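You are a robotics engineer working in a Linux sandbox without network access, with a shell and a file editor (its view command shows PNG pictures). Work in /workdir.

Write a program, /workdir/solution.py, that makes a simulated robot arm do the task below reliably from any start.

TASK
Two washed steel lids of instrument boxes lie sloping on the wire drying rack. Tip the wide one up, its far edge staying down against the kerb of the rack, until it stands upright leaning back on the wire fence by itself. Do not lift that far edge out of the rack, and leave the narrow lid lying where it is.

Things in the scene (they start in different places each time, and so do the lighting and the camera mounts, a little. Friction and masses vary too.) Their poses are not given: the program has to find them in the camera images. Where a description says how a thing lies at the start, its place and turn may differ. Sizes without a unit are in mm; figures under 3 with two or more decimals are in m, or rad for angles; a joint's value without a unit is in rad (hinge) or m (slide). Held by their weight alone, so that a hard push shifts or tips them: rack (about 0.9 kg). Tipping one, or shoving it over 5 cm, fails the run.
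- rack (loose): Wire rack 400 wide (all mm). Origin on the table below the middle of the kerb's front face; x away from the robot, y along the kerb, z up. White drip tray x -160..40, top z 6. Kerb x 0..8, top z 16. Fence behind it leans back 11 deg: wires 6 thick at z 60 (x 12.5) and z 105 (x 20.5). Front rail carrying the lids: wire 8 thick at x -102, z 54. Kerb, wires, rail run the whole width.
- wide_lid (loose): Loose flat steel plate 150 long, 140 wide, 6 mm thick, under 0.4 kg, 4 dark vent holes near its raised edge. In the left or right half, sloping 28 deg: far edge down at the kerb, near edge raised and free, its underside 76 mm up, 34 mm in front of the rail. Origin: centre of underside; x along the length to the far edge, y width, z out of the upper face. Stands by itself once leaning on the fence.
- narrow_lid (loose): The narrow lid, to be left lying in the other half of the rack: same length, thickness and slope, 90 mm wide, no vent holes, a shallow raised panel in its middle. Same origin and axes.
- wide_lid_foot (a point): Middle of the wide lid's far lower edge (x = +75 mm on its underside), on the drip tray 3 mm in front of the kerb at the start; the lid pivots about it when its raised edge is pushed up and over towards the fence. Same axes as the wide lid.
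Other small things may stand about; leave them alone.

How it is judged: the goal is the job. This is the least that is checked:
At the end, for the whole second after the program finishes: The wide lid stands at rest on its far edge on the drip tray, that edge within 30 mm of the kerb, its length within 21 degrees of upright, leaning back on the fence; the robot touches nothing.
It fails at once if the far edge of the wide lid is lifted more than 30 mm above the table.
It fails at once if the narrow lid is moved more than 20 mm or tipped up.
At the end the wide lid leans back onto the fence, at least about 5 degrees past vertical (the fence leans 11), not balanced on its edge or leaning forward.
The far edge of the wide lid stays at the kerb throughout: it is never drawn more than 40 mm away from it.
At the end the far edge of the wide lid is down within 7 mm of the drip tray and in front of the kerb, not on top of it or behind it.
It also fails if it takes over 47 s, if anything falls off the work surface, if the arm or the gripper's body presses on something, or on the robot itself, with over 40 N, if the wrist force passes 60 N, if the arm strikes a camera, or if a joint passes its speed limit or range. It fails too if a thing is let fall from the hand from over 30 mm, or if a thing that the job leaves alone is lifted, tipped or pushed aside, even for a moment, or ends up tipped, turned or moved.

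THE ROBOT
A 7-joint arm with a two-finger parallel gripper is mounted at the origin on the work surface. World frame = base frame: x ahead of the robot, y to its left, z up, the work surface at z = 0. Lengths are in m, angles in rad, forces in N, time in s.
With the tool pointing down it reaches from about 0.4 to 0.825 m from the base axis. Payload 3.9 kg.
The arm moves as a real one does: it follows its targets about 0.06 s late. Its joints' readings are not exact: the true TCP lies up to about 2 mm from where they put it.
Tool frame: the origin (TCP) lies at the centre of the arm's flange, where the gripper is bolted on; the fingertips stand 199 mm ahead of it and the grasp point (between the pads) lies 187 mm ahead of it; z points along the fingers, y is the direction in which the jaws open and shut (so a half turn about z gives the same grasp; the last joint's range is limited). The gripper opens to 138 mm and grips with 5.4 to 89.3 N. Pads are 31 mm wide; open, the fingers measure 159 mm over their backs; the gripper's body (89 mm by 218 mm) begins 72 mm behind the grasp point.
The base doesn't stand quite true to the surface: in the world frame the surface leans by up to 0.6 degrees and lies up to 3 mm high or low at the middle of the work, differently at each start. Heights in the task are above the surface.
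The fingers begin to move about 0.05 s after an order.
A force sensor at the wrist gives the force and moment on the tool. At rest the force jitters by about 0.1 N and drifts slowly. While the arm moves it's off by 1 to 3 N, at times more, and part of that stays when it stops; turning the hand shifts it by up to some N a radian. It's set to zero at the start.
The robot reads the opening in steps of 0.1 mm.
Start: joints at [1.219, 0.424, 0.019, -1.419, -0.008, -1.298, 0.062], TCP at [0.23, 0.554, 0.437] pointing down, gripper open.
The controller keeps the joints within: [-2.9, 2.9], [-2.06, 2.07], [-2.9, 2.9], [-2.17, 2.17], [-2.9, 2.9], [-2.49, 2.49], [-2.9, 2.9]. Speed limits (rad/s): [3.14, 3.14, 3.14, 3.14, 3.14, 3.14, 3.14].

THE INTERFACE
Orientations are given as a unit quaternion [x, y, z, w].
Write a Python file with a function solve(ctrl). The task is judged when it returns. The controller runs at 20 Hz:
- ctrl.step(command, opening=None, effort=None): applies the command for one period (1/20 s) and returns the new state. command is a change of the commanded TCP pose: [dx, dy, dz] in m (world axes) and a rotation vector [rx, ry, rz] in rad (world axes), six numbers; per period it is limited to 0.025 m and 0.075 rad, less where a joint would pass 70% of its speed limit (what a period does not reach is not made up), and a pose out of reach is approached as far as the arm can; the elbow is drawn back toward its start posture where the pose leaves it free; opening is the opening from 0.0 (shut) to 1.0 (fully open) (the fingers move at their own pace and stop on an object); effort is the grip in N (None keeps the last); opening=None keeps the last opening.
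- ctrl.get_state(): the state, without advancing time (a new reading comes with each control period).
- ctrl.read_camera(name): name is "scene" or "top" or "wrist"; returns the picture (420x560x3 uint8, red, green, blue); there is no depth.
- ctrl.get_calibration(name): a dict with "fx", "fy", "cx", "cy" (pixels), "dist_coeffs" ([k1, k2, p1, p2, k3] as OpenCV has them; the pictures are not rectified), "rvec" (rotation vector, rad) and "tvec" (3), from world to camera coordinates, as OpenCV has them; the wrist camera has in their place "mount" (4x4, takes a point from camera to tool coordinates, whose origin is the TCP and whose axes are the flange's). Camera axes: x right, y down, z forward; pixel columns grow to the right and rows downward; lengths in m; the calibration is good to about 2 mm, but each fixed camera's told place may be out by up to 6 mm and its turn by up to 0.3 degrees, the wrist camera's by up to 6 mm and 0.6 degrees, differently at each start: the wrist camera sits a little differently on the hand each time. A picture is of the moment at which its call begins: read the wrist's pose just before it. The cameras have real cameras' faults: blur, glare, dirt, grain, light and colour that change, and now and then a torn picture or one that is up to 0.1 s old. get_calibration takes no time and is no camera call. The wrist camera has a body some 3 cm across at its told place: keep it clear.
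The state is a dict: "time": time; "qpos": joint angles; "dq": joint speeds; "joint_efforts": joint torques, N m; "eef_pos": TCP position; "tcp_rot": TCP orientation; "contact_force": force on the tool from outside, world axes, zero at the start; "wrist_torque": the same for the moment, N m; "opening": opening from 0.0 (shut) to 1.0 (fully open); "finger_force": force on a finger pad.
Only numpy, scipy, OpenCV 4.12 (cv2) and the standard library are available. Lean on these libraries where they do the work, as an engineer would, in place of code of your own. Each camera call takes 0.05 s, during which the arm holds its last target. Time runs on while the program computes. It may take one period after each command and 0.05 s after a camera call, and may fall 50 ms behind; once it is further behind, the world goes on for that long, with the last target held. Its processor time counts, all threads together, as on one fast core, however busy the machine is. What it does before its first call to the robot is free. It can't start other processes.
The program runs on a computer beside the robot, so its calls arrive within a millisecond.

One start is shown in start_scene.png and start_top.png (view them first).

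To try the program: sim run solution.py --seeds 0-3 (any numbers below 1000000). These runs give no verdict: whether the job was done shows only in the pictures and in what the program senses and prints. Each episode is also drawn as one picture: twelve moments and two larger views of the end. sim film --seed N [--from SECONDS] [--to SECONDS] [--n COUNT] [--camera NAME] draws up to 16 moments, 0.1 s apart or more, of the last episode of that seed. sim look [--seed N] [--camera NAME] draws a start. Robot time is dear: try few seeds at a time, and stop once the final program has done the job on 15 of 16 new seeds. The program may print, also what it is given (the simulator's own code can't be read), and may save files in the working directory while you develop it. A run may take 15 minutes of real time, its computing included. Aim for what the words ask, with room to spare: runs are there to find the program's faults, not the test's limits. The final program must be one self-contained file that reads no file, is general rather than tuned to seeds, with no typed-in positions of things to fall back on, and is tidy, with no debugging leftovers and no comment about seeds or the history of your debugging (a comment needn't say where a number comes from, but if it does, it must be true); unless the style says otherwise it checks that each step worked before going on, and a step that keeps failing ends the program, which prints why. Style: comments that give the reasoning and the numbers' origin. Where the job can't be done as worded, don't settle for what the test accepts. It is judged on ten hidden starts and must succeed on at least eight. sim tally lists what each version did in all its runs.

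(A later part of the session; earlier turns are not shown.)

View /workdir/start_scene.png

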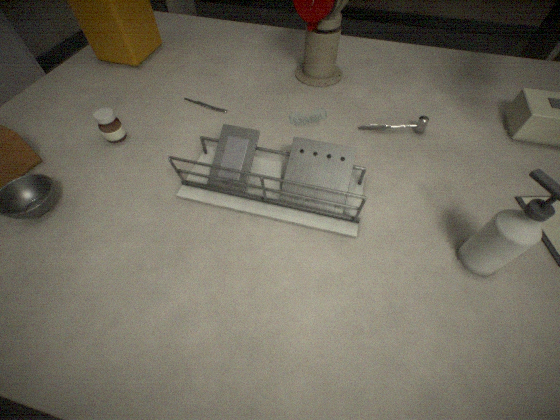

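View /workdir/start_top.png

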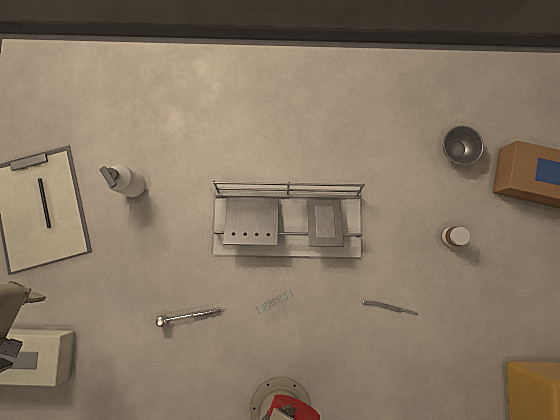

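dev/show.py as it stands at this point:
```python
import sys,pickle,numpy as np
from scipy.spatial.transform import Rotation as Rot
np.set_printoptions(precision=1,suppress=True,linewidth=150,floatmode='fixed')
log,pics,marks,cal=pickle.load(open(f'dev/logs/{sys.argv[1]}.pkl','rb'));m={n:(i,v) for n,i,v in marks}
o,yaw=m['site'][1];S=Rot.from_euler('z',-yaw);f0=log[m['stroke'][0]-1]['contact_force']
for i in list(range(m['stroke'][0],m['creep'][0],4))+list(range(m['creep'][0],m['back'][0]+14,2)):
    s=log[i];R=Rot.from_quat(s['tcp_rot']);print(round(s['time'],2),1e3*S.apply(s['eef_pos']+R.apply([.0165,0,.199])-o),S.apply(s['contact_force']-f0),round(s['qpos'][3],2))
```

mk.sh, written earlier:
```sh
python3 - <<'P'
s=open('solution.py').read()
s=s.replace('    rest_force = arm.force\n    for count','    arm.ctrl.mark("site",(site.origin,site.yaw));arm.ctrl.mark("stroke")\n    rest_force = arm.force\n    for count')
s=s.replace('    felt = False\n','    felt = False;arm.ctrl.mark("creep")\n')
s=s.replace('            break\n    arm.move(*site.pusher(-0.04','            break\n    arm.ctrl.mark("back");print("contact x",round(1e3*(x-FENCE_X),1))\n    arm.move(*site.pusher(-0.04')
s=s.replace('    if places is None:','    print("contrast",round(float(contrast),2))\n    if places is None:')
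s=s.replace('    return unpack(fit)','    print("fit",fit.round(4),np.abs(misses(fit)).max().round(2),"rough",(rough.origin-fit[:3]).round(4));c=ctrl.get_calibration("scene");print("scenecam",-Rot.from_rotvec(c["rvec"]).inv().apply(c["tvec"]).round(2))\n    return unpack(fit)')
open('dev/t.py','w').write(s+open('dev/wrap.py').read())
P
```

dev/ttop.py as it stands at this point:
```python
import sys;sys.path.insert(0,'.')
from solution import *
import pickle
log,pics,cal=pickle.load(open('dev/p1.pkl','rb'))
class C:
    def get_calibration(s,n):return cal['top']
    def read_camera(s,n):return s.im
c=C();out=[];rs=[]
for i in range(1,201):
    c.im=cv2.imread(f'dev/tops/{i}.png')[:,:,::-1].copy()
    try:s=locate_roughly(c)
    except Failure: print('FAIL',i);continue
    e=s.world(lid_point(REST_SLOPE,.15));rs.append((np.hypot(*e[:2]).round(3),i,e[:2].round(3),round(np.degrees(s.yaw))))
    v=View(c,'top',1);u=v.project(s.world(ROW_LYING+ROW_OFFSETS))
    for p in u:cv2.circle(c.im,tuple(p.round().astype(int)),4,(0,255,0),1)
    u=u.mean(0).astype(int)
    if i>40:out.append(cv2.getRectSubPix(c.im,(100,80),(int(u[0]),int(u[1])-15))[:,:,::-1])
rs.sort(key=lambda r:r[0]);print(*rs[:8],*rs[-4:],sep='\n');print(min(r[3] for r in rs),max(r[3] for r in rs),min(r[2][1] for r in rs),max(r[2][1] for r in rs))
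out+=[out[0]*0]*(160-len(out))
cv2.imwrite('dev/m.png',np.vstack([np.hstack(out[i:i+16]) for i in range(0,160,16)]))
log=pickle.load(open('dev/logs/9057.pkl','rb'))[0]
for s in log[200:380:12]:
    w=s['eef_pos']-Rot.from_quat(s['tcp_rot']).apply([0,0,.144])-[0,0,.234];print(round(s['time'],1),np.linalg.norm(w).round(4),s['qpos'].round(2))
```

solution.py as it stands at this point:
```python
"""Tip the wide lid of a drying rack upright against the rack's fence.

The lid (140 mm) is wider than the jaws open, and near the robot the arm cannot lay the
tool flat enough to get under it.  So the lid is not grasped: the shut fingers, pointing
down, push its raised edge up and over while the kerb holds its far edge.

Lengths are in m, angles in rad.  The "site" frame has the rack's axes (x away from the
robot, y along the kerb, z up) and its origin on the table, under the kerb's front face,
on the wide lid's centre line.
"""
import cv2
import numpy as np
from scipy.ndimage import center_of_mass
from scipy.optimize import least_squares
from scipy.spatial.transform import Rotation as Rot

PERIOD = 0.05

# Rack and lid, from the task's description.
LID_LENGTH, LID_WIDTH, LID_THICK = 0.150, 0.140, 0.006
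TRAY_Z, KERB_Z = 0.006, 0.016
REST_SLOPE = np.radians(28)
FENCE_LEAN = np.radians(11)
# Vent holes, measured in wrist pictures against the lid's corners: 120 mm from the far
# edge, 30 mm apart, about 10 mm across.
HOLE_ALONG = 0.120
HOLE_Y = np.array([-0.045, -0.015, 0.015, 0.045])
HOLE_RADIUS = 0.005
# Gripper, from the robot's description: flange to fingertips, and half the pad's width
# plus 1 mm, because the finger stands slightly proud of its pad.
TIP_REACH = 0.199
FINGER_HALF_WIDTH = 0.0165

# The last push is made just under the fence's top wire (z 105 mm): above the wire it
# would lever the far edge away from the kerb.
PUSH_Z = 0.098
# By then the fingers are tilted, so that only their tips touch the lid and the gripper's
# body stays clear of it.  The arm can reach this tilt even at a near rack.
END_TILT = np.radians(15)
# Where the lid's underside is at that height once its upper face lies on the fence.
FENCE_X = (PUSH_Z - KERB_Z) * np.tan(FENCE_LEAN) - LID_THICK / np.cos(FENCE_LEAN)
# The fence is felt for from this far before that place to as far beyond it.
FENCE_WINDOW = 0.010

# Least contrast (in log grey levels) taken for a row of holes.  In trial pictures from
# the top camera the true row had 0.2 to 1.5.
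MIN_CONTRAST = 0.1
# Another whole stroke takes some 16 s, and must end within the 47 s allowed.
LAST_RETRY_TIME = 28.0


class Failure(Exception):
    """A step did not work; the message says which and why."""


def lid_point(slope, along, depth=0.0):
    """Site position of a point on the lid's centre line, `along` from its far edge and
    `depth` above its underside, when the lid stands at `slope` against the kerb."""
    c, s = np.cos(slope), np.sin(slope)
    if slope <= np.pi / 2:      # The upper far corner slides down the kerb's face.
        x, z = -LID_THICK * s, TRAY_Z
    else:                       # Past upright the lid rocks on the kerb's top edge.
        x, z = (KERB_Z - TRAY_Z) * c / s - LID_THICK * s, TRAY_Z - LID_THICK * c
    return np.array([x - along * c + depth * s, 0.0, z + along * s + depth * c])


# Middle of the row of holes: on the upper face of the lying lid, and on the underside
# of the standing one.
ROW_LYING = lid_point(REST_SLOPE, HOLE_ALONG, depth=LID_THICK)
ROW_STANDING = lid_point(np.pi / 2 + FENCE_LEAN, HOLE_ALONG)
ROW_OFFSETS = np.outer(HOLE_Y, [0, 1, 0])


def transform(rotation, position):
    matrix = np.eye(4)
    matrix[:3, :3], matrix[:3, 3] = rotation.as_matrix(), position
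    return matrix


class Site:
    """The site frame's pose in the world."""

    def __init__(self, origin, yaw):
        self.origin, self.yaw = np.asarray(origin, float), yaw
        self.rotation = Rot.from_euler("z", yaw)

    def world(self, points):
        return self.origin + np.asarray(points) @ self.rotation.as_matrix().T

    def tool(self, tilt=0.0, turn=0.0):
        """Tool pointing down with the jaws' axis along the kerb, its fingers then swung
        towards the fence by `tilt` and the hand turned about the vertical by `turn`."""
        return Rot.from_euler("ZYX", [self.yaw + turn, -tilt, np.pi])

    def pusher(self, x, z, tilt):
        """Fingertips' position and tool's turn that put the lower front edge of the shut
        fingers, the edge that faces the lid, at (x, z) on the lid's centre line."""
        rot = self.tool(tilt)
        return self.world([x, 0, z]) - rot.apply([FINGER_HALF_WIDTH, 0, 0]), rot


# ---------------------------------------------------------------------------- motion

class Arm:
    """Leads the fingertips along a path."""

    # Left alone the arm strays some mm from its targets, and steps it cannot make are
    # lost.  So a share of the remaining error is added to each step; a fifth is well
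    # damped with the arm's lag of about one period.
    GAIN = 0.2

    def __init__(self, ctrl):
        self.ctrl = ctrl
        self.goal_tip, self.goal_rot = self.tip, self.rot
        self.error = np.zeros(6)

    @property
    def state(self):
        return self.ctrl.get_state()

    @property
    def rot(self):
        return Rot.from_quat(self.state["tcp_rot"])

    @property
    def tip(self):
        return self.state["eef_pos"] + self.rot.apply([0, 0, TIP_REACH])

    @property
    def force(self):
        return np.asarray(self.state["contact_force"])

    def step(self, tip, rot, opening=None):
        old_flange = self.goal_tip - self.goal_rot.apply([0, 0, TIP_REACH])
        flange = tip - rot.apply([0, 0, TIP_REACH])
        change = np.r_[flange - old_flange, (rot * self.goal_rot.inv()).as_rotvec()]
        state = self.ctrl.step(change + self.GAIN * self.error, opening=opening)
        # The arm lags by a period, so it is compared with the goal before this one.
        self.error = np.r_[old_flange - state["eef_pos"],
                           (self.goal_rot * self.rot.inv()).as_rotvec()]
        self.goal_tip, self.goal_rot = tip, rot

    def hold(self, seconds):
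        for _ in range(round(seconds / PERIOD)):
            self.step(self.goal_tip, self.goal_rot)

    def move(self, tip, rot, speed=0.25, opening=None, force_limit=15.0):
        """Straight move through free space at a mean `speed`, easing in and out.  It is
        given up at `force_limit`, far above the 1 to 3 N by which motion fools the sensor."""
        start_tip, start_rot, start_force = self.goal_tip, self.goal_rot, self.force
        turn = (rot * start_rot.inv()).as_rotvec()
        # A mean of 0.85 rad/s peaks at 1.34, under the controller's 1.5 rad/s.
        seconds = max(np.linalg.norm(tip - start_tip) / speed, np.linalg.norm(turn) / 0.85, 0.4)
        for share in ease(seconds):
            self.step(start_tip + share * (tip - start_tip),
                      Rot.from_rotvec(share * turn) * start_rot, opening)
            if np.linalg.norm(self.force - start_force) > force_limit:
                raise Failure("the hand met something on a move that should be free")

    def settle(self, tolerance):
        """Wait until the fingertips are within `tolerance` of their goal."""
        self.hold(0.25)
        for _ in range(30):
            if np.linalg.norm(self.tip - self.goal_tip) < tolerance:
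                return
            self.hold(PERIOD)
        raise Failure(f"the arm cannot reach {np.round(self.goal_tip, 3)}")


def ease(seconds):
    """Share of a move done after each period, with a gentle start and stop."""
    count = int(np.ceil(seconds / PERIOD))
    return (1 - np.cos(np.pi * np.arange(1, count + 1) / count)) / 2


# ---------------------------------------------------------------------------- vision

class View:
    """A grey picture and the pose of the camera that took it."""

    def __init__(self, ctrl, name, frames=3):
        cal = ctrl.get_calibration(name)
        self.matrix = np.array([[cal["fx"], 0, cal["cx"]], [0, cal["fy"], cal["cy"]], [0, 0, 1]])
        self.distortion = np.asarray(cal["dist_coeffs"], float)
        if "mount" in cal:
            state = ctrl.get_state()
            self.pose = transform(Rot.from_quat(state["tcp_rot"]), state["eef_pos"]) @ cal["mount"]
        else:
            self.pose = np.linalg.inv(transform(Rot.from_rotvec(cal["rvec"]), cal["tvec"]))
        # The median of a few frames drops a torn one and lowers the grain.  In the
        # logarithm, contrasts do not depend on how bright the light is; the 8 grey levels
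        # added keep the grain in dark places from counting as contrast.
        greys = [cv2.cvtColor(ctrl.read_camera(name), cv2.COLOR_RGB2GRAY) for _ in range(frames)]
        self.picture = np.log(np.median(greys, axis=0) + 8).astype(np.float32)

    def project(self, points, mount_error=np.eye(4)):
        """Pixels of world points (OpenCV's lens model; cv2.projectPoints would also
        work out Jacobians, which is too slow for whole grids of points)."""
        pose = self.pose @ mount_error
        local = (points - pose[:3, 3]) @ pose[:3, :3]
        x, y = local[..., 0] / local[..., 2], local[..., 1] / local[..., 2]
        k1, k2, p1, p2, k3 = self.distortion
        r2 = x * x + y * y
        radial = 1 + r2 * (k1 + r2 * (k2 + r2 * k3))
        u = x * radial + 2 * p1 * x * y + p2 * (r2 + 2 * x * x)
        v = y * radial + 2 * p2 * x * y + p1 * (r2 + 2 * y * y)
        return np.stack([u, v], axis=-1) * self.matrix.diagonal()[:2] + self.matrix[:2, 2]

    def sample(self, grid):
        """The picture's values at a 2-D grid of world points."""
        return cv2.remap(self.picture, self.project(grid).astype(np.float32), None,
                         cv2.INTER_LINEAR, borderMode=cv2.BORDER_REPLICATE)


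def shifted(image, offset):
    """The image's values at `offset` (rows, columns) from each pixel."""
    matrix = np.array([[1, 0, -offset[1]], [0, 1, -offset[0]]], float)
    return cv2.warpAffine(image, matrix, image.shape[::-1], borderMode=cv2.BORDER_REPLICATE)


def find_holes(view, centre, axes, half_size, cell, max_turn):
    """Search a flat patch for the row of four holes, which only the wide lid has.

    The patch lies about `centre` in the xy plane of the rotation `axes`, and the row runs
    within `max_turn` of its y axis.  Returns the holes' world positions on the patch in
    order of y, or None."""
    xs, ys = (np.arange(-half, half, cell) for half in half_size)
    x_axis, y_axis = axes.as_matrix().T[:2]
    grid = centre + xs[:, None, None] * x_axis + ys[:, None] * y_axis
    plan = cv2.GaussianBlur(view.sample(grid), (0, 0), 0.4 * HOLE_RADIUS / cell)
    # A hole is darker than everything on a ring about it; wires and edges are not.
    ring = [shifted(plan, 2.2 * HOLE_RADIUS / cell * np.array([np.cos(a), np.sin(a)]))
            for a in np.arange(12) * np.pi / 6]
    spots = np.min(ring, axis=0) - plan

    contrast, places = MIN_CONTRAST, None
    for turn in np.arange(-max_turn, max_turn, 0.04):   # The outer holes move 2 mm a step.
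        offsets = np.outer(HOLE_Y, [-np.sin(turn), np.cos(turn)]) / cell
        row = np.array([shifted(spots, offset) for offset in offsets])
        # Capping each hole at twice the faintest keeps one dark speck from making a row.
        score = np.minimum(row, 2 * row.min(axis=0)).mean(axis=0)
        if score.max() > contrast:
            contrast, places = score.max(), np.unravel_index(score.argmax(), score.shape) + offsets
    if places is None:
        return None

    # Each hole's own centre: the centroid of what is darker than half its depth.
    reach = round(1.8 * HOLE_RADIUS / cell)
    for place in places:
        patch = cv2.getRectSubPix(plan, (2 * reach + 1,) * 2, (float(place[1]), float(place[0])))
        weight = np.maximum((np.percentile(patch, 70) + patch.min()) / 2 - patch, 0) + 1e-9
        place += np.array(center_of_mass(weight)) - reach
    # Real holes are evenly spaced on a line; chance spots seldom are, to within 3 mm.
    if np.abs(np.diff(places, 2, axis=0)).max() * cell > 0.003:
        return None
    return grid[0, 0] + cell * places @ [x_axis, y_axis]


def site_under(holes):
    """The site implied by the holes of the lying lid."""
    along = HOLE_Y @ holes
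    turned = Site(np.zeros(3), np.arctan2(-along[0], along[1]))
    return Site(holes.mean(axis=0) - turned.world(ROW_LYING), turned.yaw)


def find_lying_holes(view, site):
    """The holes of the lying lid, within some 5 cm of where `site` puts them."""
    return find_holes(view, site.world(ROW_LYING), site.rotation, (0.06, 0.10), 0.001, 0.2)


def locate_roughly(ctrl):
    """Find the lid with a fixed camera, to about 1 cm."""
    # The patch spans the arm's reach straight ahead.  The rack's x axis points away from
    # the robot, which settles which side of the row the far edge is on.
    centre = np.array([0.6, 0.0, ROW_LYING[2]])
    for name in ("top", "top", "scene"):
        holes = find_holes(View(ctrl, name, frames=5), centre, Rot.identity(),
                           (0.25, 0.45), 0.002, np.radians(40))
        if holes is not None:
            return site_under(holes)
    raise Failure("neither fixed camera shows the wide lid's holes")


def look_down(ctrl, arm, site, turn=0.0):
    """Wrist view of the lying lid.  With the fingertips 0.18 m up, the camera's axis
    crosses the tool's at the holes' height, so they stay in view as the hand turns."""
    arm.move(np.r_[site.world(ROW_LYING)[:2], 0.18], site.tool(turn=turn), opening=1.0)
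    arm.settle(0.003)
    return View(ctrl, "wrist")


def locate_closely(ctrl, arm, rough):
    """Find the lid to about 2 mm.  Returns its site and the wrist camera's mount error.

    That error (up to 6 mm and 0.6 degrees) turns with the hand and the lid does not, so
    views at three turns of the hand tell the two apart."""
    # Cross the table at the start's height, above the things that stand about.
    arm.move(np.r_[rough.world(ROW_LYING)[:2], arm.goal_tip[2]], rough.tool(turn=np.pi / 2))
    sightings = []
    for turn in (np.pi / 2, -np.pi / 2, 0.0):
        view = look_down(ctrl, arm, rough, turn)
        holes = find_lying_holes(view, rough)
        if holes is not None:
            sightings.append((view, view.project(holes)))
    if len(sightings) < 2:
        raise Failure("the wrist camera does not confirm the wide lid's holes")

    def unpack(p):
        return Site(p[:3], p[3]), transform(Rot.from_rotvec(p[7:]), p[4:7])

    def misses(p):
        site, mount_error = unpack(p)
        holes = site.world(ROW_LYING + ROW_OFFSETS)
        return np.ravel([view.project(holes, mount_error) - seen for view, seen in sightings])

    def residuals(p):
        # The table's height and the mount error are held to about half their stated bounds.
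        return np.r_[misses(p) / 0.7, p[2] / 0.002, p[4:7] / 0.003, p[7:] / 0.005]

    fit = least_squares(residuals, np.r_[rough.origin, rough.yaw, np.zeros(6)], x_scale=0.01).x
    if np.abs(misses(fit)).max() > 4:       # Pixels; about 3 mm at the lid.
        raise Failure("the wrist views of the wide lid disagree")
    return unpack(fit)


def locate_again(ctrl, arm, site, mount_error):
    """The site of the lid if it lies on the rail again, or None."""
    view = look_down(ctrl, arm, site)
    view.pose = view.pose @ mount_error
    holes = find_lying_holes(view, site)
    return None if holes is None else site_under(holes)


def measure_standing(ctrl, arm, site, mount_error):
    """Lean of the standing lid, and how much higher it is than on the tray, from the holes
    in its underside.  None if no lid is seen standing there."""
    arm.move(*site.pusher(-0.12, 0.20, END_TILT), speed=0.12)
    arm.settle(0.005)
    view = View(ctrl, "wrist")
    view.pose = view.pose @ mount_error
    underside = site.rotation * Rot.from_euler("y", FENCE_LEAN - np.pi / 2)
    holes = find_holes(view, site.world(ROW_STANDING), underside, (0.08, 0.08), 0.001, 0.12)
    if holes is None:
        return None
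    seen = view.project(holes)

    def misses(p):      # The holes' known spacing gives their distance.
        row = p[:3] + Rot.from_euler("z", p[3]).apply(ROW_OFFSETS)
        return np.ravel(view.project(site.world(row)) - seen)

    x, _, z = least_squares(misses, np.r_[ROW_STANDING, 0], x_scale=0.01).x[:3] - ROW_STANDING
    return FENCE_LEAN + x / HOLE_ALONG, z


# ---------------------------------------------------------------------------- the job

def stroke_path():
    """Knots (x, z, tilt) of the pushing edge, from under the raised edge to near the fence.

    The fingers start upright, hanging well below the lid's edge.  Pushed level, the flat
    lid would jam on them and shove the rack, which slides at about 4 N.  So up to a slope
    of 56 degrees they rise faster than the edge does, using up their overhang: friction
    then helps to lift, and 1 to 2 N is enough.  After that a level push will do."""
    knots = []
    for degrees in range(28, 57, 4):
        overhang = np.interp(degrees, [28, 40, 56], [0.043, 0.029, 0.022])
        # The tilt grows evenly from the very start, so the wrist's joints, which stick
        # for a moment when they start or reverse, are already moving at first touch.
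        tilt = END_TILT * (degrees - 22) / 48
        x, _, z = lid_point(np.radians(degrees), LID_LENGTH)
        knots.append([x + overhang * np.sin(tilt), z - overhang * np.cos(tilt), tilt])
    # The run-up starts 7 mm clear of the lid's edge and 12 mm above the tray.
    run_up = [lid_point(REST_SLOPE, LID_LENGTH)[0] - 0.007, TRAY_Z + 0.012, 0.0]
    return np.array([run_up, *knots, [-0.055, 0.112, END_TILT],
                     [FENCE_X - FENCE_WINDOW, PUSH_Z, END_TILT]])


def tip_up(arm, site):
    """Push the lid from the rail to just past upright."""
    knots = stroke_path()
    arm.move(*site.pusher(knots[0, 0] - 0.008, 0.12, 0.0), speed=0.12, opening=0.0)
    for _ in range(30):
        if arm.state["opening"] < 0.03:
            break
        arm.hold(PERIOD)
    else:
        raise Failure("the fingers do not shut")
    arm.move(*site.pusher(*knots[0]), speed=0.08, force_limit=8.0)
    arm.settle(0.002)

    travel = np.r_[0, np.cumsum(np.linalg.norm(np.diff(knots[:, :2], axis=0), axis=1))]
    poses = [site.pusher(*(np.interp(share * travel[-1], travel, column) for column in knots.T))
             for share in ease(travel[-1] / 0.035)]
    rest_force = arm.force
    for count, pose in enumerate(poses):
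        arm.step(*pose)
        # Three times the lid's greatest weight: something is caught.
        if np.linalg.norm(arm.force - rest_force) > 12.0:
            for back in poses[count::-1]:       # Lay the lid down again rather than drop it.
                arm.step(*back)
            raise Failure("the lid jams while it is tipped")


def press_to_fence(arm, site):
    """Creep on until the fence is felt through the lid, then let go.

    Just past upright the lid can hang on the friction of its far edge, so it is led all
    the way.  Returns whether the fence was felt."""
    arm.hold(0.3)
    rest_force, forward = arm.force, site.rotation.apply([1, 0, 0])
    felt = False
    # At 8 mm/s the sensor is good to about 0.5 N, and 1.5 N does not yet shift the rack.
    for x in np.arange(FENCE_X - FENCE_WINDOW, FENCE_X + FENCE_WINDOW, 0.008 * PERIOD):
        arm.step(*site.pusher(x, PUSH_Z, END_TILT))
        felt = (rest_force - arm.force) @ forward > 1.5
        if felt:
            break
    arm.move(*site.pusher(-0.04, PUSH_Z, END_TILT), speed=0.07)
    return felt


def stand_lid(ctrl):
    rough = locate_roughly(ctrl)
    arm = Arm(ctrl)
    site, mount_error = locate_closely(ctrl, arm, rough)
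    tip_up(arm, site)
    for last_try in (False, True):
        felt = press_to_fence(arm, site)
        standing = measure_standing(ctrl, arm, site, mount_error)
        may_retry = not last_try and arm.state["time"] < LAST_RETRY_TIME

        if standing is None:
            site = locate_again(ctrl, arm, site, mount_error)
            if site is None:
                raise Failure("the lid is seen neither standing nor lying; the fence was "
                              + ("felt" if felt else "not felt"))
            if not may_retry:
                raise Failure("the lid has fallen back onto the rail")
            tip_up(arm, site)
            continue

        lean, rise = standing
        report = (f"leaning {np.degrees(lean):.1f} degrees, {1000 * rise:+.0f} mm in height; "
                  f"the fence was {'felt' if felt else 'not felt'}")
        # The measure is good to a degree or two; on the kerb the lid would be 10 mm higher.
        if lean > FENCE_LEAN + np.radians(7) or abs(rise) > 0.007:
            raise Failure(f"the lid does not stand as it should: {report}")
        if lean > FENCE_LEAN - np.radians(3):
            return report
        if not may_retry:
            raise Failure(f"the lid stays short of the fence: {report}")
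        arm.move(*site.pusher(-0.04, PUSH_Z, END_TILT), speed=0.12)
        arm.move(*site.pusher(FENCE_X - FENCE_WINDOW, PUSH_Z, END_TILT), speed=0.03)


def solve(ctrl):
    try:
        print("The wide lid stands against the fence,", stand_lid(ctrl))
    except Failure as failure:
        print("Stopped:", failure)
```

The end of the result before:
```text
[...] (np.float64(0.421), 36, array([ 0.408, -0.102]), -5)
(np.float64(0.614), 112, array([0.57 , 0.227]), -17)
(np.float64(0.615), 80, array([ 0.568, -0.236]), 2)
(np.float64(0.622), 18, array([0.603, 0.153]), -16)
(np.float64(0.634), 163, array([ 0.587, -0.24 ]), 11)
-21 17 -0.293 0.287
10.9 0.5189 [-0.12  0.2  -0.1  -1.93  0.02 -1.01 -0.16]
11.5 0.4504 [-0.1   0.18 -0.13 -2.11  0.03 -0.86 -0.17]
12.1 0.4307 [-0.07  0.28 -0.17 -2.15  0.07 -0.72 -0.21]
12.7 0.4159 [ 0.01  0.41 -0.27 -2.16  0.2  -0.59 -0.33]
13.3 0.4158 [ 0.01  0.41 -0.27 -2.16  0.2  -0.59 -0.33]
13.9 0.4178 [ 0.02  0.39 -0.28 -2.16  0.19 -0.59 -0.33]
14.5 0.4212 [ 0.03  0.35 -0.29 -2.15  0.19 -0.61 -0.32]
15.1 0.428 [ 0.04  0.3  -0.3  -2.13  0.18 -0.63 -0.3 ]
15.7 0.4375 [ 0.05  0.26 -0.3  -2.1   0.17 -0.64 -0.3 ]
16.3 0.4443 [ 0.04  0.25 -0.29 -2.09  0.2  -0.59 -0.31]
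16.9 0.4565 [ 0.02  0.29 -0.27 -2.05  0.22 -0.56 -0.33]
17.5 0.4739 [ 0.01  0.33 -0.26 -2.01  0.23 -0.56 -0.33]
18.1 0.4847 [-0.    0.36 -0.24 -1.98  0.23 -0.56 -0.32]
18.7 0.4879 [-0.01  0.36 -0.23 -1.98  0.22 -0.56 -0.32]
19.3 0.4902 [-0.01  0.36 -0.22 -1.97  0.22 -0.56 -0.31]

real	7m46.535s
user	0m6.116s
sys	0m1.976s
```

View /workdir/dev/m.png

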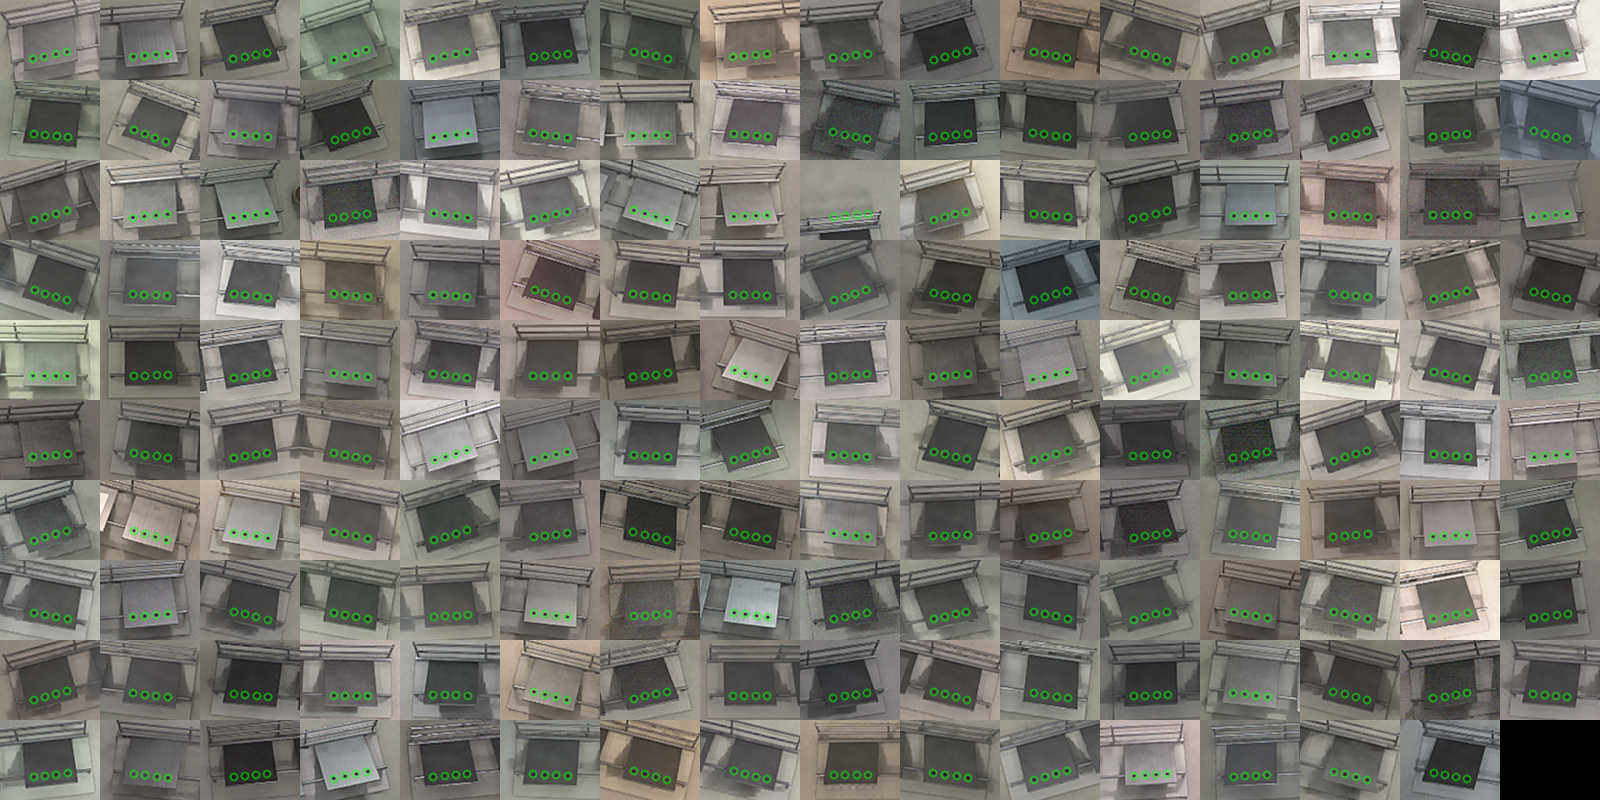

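```bash
cd /workdir; python3 -c "
import cv2,numpy as np
cv2.imwrite('dev/z.png',np.hstack([cv2.resize(cv2.imread(f'dev/tops/{i}.png')[100:290,150:420],None,fx=2.5,fy=2.5,interpolation=cv2.INTER_CUBIC) for i in (13,81,123)]))"
```

View /workdir/dev/z.png

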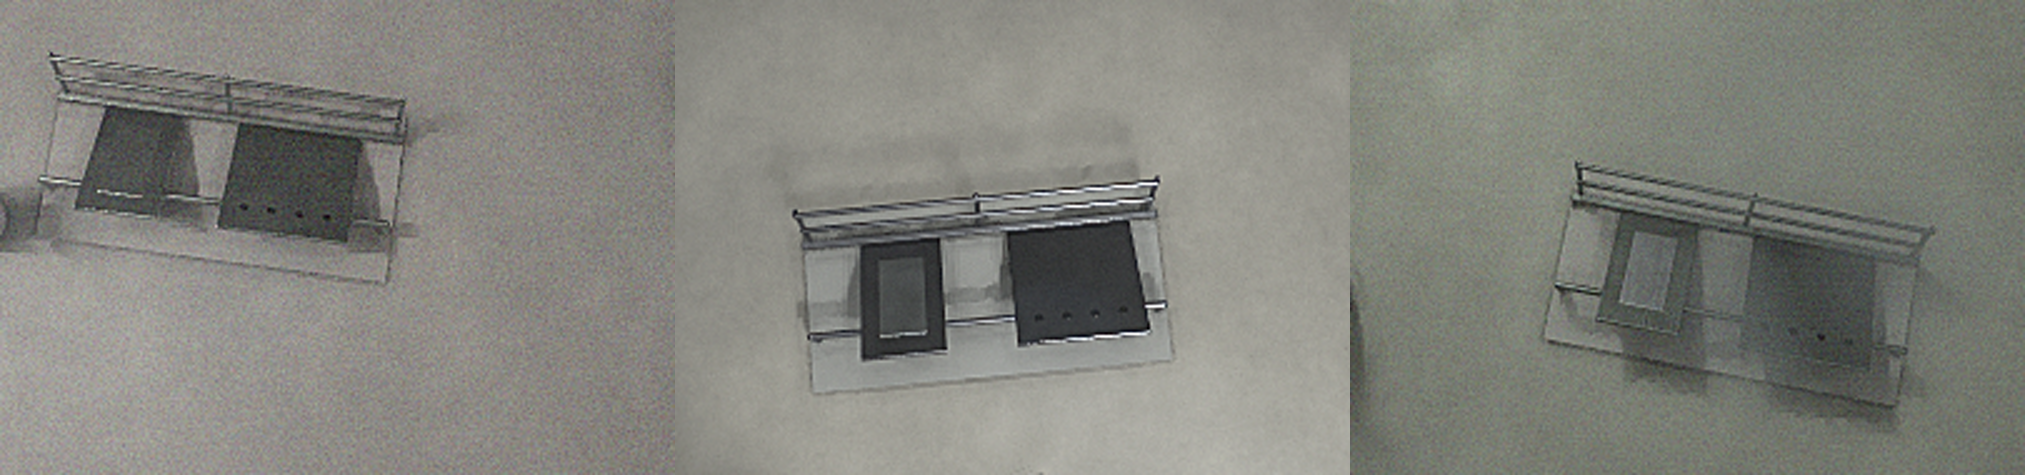

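```bash
cd /workdir; python3 - <<'E'
s=open('solution.py').read()
def rep(a,b):
    global s
    assert s.count(a)==1,a
    s=s.replace(a,b)
rep('''    # A hole is darker than everything on a ring about it; wires and edges are not.
''','''    # A hole is darker than everything on a ring about it, and that ring is plain steel;
    # on wires and edges the ring is patchy.
''')
rep("spots = np.min(ring, axis=0) - plan","spots = np.min(ring, axis=0) - plan - 0.5 * np.std(ring, axis=0)")
rep('''chance spots seldom are, to within 3 mm.
    if np.abs(np.diff(places, 2, axis=0)).max() * cell > 0.003:''','''chance spots seldom are, to within 3 cells.
    if np.abs(np.diff(places, 2, axis=0)).max() > 3:''')
a=s.index('def locate_roughly');b=s.index('def look_down')
s=s[:a]+'''def rough_sites(ctrl, arm):
    """Yields guesses at the site, good to about 1 cm: first the top camera's, then, in case
    that was blinded or fooled, the wrist camera's from high over the table."""
    # The patch spans the arm's reach straight ahead.  The rack's x axis points away from
    # the robot, which settles which side of the row the far edge is on.
    ahead = Site([0.6, 0.0, 0.0], 0.0)
    for name in ("top", "wrist"):
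        if name == "wrist":
            arm.move(ahead.world([-0.07, 0.0, 0.37]), ahead.tool())
            arm.settle(0.005)
        holes = find_holes(View(ctrl, name, frames=5), ahead.world([0, 0, ROW_LYING[2]]),
                           ahead.rotation, (0.25, 0.45), 0.002, np.radians(40))
        if holes is not None:
            yield site_under(holes)


'''+s[b:]
a=s.index('def locate_closely');b=s.index('    def unpack')
s=s[:a]+'''def sight_holes(ctrl, arm, rough):
    """Wrist views at three turns of the hand, each with the pixels of the holes in it.
    Stops early once two views have shown no holes."""
    # Cross the table 0.24 m up, as at the start, above the things that stand about.
    arm.move(np.r_[rough.world(ROW_LYING)[:2], 0.24], rough.tool(turn=np.pi / 2))
    sightings = []
    # Quarter turns only: a half turn could go either way round, into the last joint's stop.
    for count, turn in enumerate((np.pi / 2, 0.0, -np.pi / 2), start=1):
        view = look_down(ctrl, arm, rough, turn)
        holes = find_lying_holes(view, rough)
        if holes is not None:
            sightings.append((view, view.project(holes)))
        if count - len(sightings) == 2:
            break
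    return sightings


def locate(ctrl, arm):
    """Find the lid to about 2 mm.  Returns its site and the wrist camera's mount error.

    That error (up to 6 mm and 0.6 degrees) turns with the hand and the lid does not, so
    views at different turns of the hand tell the two apart."""
    for rough in rough_sites(ctrl, arm):
        sightings = sight_holes(ctrl, arm, rough)
        if len(sightings) >= 2:
            break
    else:
        raise Failure("the wide lid's holes are not found")

'''+s[b:]
rep('''        # The table's height and the mount error are held to about half their stated bounds.
''','''        # Pixels are trusted to 0.7; the table's height and the mount error are expected
        # within about half their stated bounds.
''')
rep('''    rough = locate_roughly(ctrl)
    arm = Arm(ctrl)
    site, mount_error = locate_closely(ctrl, arm, rough)
''','''    arm = Arm(ctrl)
    site, mount_error = locate(ctrl, arm)
''')
rep('''FINGER_HALF_WIDTH = 0.0165
''','''FINGER_HALF_WIDTH = 0.0165
# Arm, fitted to logged joint angles and poses: the shoulder, the wrist's centre behind the
# flange, and about how near the two come when the elbow is at its stop.
SHOULDER = np.array([0.0, 0.0, 0.234])
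WRIST_TO_FLANGE = 0.144
MIN_WRIST_DISTANCE = 0.425
''')
rep('''# body stays clear of it.  The arm can reach this tilt even at a near rack.''','''# body stays clear of it.''')
rep('''        return self.world([x, 0, z]) - rot.apply([FINGER_HALF_WIDTH, 0, 0]), rot
''','''        return self.world([x, 0, z]) - rot.apply([FINGER_HALF_WIDTH, 0, 0]), rot

    def reachable_tilt(self, x, z, wanted):
        """The tilt `wanted`, or less where it would bring the wrist too near the shoulder.
        At the nearest racks this leans the fingers a few degrees back."""
        for tilt in np.arange(wanted, np.radians(-10), -0.002):
            tip, rot = self.pusher(x, z, tilt)
            wrist = tip - rot.apply([0, 0, TIP_REACH + WRIST_TO_FLANGE])
            if np.linalg.norm(wrist - SHOULDER) > MIN_WRIST_DISTANCE:
                return tilt
        raise Failure("the rack stands too near the robot")
''')
rep('''    arm.move(*site.pusher(-0.12, 0.20, END_TILT), speed=0.12)
''','''    arm.move(*site.pusher(-0.12, 0.20, site.reachable_tilt(-0.12, 0.20, END_TILT)), speed=0.12)
''')
a=s.index('    knots = []\n');b=s.index('def tip_up')
s=s[:a]+'''    def knot(x, z, overhang, wanted_tilt):
        """The fingers' face passes through (x, z), `overhang` above their tips."""
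        tilt = site.reachable_tilt(x + overhang * np.sin(wanted_tilt), z - overhang, wanted_tilt)
        return x + overhang * np.sin(tilt), z - overhang * np.cos(tilt), tilt

    # The run-up starts 7 mm clear of the lid's edge, with the tips 12 mm above the tray.
    x, _, z = lid_point(REST_SLOPE, LID_LENGTH)
    knots = [knot(x - 0.007, z, z - TRAY_Z - 0.012, 0.0)]
    for degrees in range(28, 57, 4):
        x, _, z = lid_point(np.radians(degrees), LID_LENGTH)
        # Most of the overhang is spent early, where jamming is likeliest; 22 mm are kept
        # so that the edge cannot slip off the tips.  The tilt grows from the run-up on,
        # because the wrist's joints stick as they start and should be moving at first touch.
        overhang = np.interp(degrees, [28, 40, 56], [0.043, 0.029, 0.022])
        knots.append(knot(x, z, overhang, END_TILT * (degrees - 22) / 48))
    # Over the top in a flat curve, down to the height of the last push.
    knots += [knot(-0.055, 0.112, 0.0, END_TILT), (FENCE_X - FENCE_WINDOW, PUSH_Z, END_TILT)]
    return np.array(knots)


'''+s[b:]
rep("def stroke_path():","def stroke_path(site):")
rep("knots = stroke_path()","knots = stroke_path(site)")
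rep('''    arm.move(*site.pusher(knots[0, 0] - 0.008, 0.12, 0.0), speed=0.12, opening=0.0)
''','''    # Come down in front of the lid from above the fence's height, the fingers shut.
    arm.move(*site.pusher(knots[0, 0] - 0.010, 0.14, knots[0, 2]), speed=0.12, opening=0.0)
''')
rep('''                raise Failure("the hand met something on a move that should be free")
''','''                raise Failure("the hand met something on a move that should be free")
            if np.linalg.norm(self.error[:3]) > 0.04:       # Twice the worst seen in a sound move.
                raise Failure("the arm does not follow its path")
''')
open('solution.py','w').write(s)
E
sed -i 's/try:s=locate_roughly(c)/try:s=next(rough_sites(c,None))/; s/except Failure/except AttributeError/; /^log=pickle/,$d' dev/ttop.py; python3 dev/ttop.py
sh dev/mk.sh; sim run dev/t.py --seeds 39,61,123,81
```

View /workdir/dev/m.png

```text
FAIL 123
(np.float64(0.399), 61, array([0.396, 0.045]), 7)
(np.float64(0.407), 182, array([0.407, 0.009]), -7)
(np.float64(0.409), 132, array([0.409, 0.017]), 15)
(np.float64(0.409), 180, array([ 0.4  , -0.086]), -9)
(np.float64(0.411), 167, array([0.411, 0.018]), -11)
(np.float64(0.416), 90, array([0.412, 0.057]), -3)
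(np.float64(0.416), 196, array([ 0.415, -0.034]), 15)
(np.float64(0.421), 36, array([ 0.408, -0.102]), -5)
(np.float64(0.614), 112, array([0.57 , 0.227]), -17)
(np.float64(0.615), 80, array([ 0.568, -0.236]), 2)
(np.float64(0.622), 18, array([0.603, 0.153]), -16)
(np.float64(0.634), 163, array([ 0.587, -0.24 ]), 11)
-21 17 -0.293 0.287
seed 39: ran (22.87 s, 0.12 s of it while the program computed)
  peaks (forces smoothed over 0.04 s; joint_speed as a share of its limit): {'wrist_N': 4.12, 'joint_speed': 0.41}
  printed:
    contrast 0.23
    contrast 0.81
    contrast 0.9
    contrast 0.89
    fit [ 5.973e-01  7.180e-02  6.000e-04 -1.296e-01 -2.500e-03  1.000e-04
      1.500e-03  0.000e+00 -1.200e-03 -2.000e-04] 0.67 rough [ 0.0001  0.0021 -0.0006]
    scenecam [0.91 0.13 0.53]
    contact x 2.8
    contrast 0.92
    The wide lid stands against the fence, leaning 11.4 degrees, +0 mm in height; the fence was felt
    log 8653
seed 61: ran (23.77 s, 0.12 s of it while the program computed)
  peaks (forces smoothed over 0.04 s; joint_speed as a share of its limit): {'wrist_N': 4.41, 'joint_speed': 0.42}
  printed:
    contrast 1.48
    contrast 0.85
    contrast 0.52
    contrast 0.87
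    fit [ 5.292e-01  5.910e-02 -7.000e-04  1.083e-01  1.300e-03 -2.200e-03
     -2.700e-03  1.000e-03  1.700e-03 -4.000e-04] 1.02 rough [0.0019 0.0002 0.0007]
    scenecam [0.9  0.12 0.54]
    contact x 6.4
    contrast 0.76
    The wide lid stands against the fence, leaning 12.0 degrees, -1 mm in height; the fence was felt
    log 4783
seed 123: ran (26.15 s, 0.3 s of it while the program computed)
  peaks (forces smoothed over 0.04 s; joint_speed as a share of its limit): {'wrist_N': 3.83, 'joint_speed': 0.5}
  printed:
    contrast 0.1
    contrast 0.62
    contrast 0.5
    contrast 0.66
    contrast 0.65
    fit [ 5.590e-01 -1.524e-01  1.600e-03 -2.014e-01 -1.000e-04 -1.200e-03
      2.900e-03  1.500e-03  8.000e-04  3.000e-04] 0.85 rough [-0.001   0.0047 -0.0016]
    scenecam [0.91 0.12 0.52]
    contact x 3.6
    contrast 0.85
    The wide lid stands against the fence, leaning 11.4 degrees, +1 mm in height; the fence was felt
    log 5846
seed 81: ran (23.29 s, 0.14 s of it while the program computed)
  peaks (forces smoothed over 0.04 s; joint_speed as a share of its limit): {'wrist_N': 5.02, 'joint_speed': 0.41}
  printed:
    contrast 0.25
    contrast 0.41
    contrast 0.57
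    contrast 0.48
    fit [ 5.732e-01 -5.790e-02  1.500e-03  4.130e-02 -3.000e-03  5.000e-04
      3.500e-03 -4.000e-04 -2.800e-03  1.000e-04] 0.64 rough [-0.0057  0.0034 -0.0015]
    scenecam [0.92 0.14 0.53]
    contact x 2.8
    contrast 0.7
    The wide lid stands against the fence, leaning 10.8 degrees, +3 mm in height; the fence was felt
    log 9542
seed 39 drawn, picture: /workdir/pics/film_10_39.png
seed 61 drawn, picture: /workdir/pics/film_10_61.png
seed 81 drawn, picture: /workdir/pics/film_10_81.png
seed 123 drawn, picture: /workdir/pics/film_10_123.png
4 run
```

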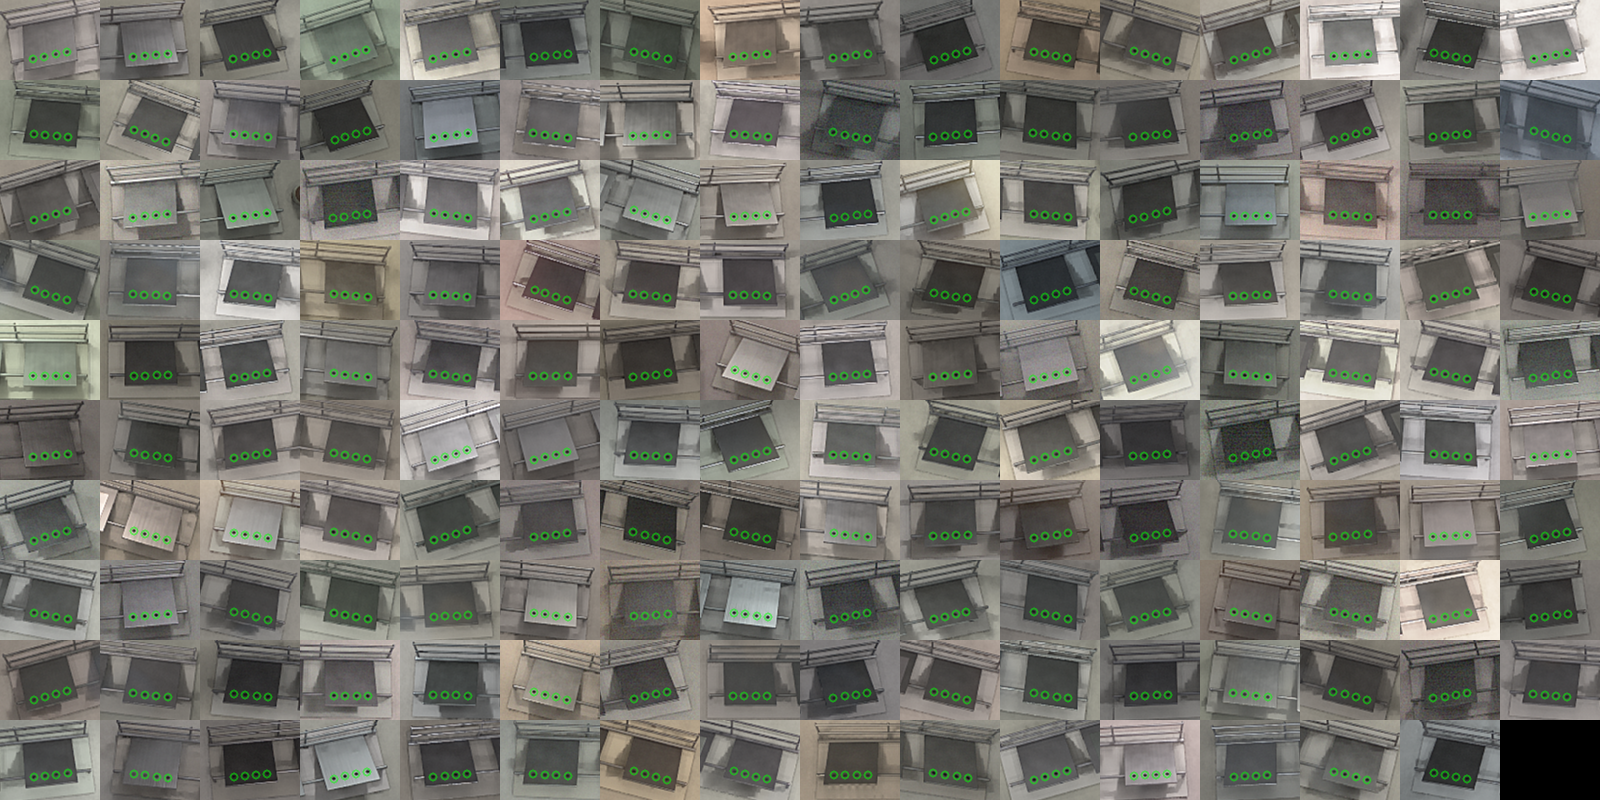

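```bash
cd /workdir; python3 dev/show.py 4783; cat > dev/sum.py <<'E'
import sys,pickle,numpy as np
from scipy.spatial.transform import Rotation as Rot
for t in sys.argv[1:]:
    log,pics,marks,cal=pickle.load(open(f'dev/logs/{t}.pkl','rb'));m={n:(i,v) for n,i,v in marks}
    o,yaw=m['site'][1];S=Rot.from_euler('z',-yaw);f0=log[m['stroke'][0]-1]['contact_force']
    F=S.apply([s['contact_force']-f0 for s in log]);Q=np.array([s['qpos'] for s in log]);a,b,c=m['stroke'][0],m['creep'][0],m['back'][0]
    print(t,'stroke',F[a:b,0].min().round(1),'fence',F[b:c+8,0].min().round(1),'|q|max',np.abs(Q).max(0).round(2))
E
python3 dev/sum.py 9057 0265 8653 4783 5846 9542
```

View /workdir/pics/film_10_61.png

```text
12.02 [-147.8   -0.3   18.3] [-0.3 -0.1  0.0] -2.16
12.22 [-147.8   -0.1   18.4] [-0.0  0.0  0.0] -2.16
12.42 [-147.8    0.3   18.4] [ 0.0  0.1 -0.4] -2.16
12.62 [-145.8   -0.1   22.4] [-0.5 -0.0 -0.0] -2.16
12.82 [-143.1   -0.2   26.8] [-0.1  0.0 -0.6] -2.16
13.02 [-138.2    0.1   31.5] [-0.1  0.0 -0.1] -2.15
13.22 [-135.7    0.0   36.3] [-0.0  0.1  0.0] -2.15
13.42 [-134.9    0.1   42.4] [-1.1  0.1 -0.7] -2.15
13.62 [-131.8    0.0   49.2] [-3.8  0.4 -0.5] -2.15
13.82 [-123.6    0.4   57.9] [-2.2  0.0 -0.2] -2.15
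14.02 [-119.9   -0.1   66.1] [-1.5 -0.3 -1.3] -2.15
14.22 [-117.0   -0.3   74.3] [-1.1 -0.3 -0.6] -2.15
14.42 [-110.8   -0.2   82.6] [-2.2 -0.2 -0.0] -2.15
14.62 [-102.9   -0.1   90.8] [-1.8 -0.0 -0.8] -2.14
14.82 [-95.3   0.2  98.6] [-0.3 -0.3 -0.7] -2.14
15.02 [-88.3   0.1 105.8] [-1.3  0.5 -1.0] -2.14
15.22 [-78.2   0.1 110.3] [-2.1 -0.1  1.4] -2.14
15.42 [-66.7   0.3 112.3] [-1.6  0.5  1.3] -2.14
15.62 [-57.3  -0.1 111.3] [-1.4 -0.2  0.5] -2.14
15.82 [-49.2  -0.4 109.0] [-0.9  0.4  0.3] -2.13
16.02 [-39.1  -0.2 107.5] [-0.9 -0.5  0.2] -2.11
16.22 [-30.8  -0.0 105.8] [-1.0  0.2  0.2] -2.1
16.42 [-23.4   0.0 104.1] [-0.7  0.0  1.0] -2.08
16.62 [-17.5   0.1 102.3] [-0.6 -0.2  0.3] -2.07
16.82 [-11.9   0.1 100.9] [-0.5 -0.1  0.4] -2.06
17.02 [-7.4  0.0 99.8] [-0.5 -0.2 -0.1] -2.05
17.22 [-3.9  0.0 98.9] [-0.5  0.1  0.0] -2.04
17.42 [-1.6 -0.0 98.3] [-0.4 -0.0  0.1] -2.04
17.62 [-0.4 -0.0 98.0] [-0.7 -0.1  0.1] -2.03
17.82 [-0.2 -0.0 98.0] [-0.7 -0.2  0.1] -2.03
18.02 [-0.2 -0.0 98.0] [-0.8 -0.2  0.1] -2.03
18.12 [-0.1 -0.1 97.9] [-1.5  0.2  0.1] -2.03
18.22 [ 1.4 -0.2 98.1] [-0.2 -0.5  0.2] -2.03
18.32 [ 2.0  0.1 98.0] [-0.7 -0.3  0.1] -2.03
18.42 [ 2.7  0.1 98.0] [-0.7 -0.1  0.2] -2.03
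18.52 [ 3.4  0.0 98.0] [-0.6 -0.1  0.3] -2.02
18.62 [ 4.2 -0.0 98.0] [-0.3 -0.3  0.2] -2.02
18.72 [ 5.0 -0.0 98.0] [-0.2  0.0 -0.0] -2.02
18.82 [ 5.8 -0.0 98.0] [-0.4 -0.2  0.0] -2.02
18.92 [ 6.6 -0.0 98.0] [-0.5 -0.0  0.0] -2.02
19.02 [ 7.4 -0.0 98.0] [-0.6 -0.4  0.1] -2.02
19.12 [ 8.2 -0.0 98.0] [-0.5 -0.1  0.1] -2.01
19.22 [ 9.0 -0.0 98.0] [-0.6 -0.1  0.4] -2.01
19.32 [ 9.8 -0.0 98.0] [-0.7  0.1  0.3] -2.01
19.42 [10.6  0.0 98.0] [-0.7  0.1 -0.0] -2.01
19.52 [11.4  0.0 98.0] [-0.5  0.0 -0.1] -2.01
19.62 [12.2  0.0 98.0] [-0.6 -0.1 -0.0] -2.0
19.72 [13.0  0.1 98.0] [-0.7  0.1  0.2] -2.0
19.82 [13.8  0.1 98.0] [-0.6 -0.1  0.1] -2.0
19.92 [14.6  0.1 98.0] [-0.8  0.0  0.1] -2.0
20.02 [14.9  0.1 97.8] [-2.2  0.2  1.8] -2.0
20.12 [15.0  0.1 97.7] [-4.2  0.3  3.8] -2.0
20.22 [15.1  0.1 97.8] [-3.5  0.2  2.7] -2.0
20.32 [14.0 -0.0 98.0] [1.4 0.1 0.3] -2.0
20.42 [ 2.5 -0.8 97.3] [-0.8 -0.3 -0.2] -2.03
20.52 [-10.1  -1.8  97.8] [-0.5  0.0  0.9] -2.06
20.62 [-20.9  -1.7  98.6] [-0.3 -0.8  0.4] -2.08
20.72 [-30.0   0.3  98.7] [-0.8  0.1 -0.1] -2.1
9057 stroke -1.7 fence -3.1 |q|max [1.22 0.43 0.52 2.16 0.23 1.29 1.81]
0265 stroke -1.7 fence -2.2 |q|max [1.22 0.58 0.43 1.81 0.24 1.29 2.17]
8653 stroke -2.4 fence -3.6 |q|max [1.21 0.44 0.44 2.07 0.18 1.29 1.78]
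4783 stroke -3.8 fence -4.2 |q|max [1.21 0.43 0.42 2.16 0.16 1.29 1.57]
5846 stroke -1.5 fence -3.2 |q|max [1.22 0.43 0.38 2.13 0.13 1.56 1.62]
9542 stroke -1.4 fence -3.7 |q|max [1.21 0.42 0.46 2.13 0.16 1.3  1.78]
```

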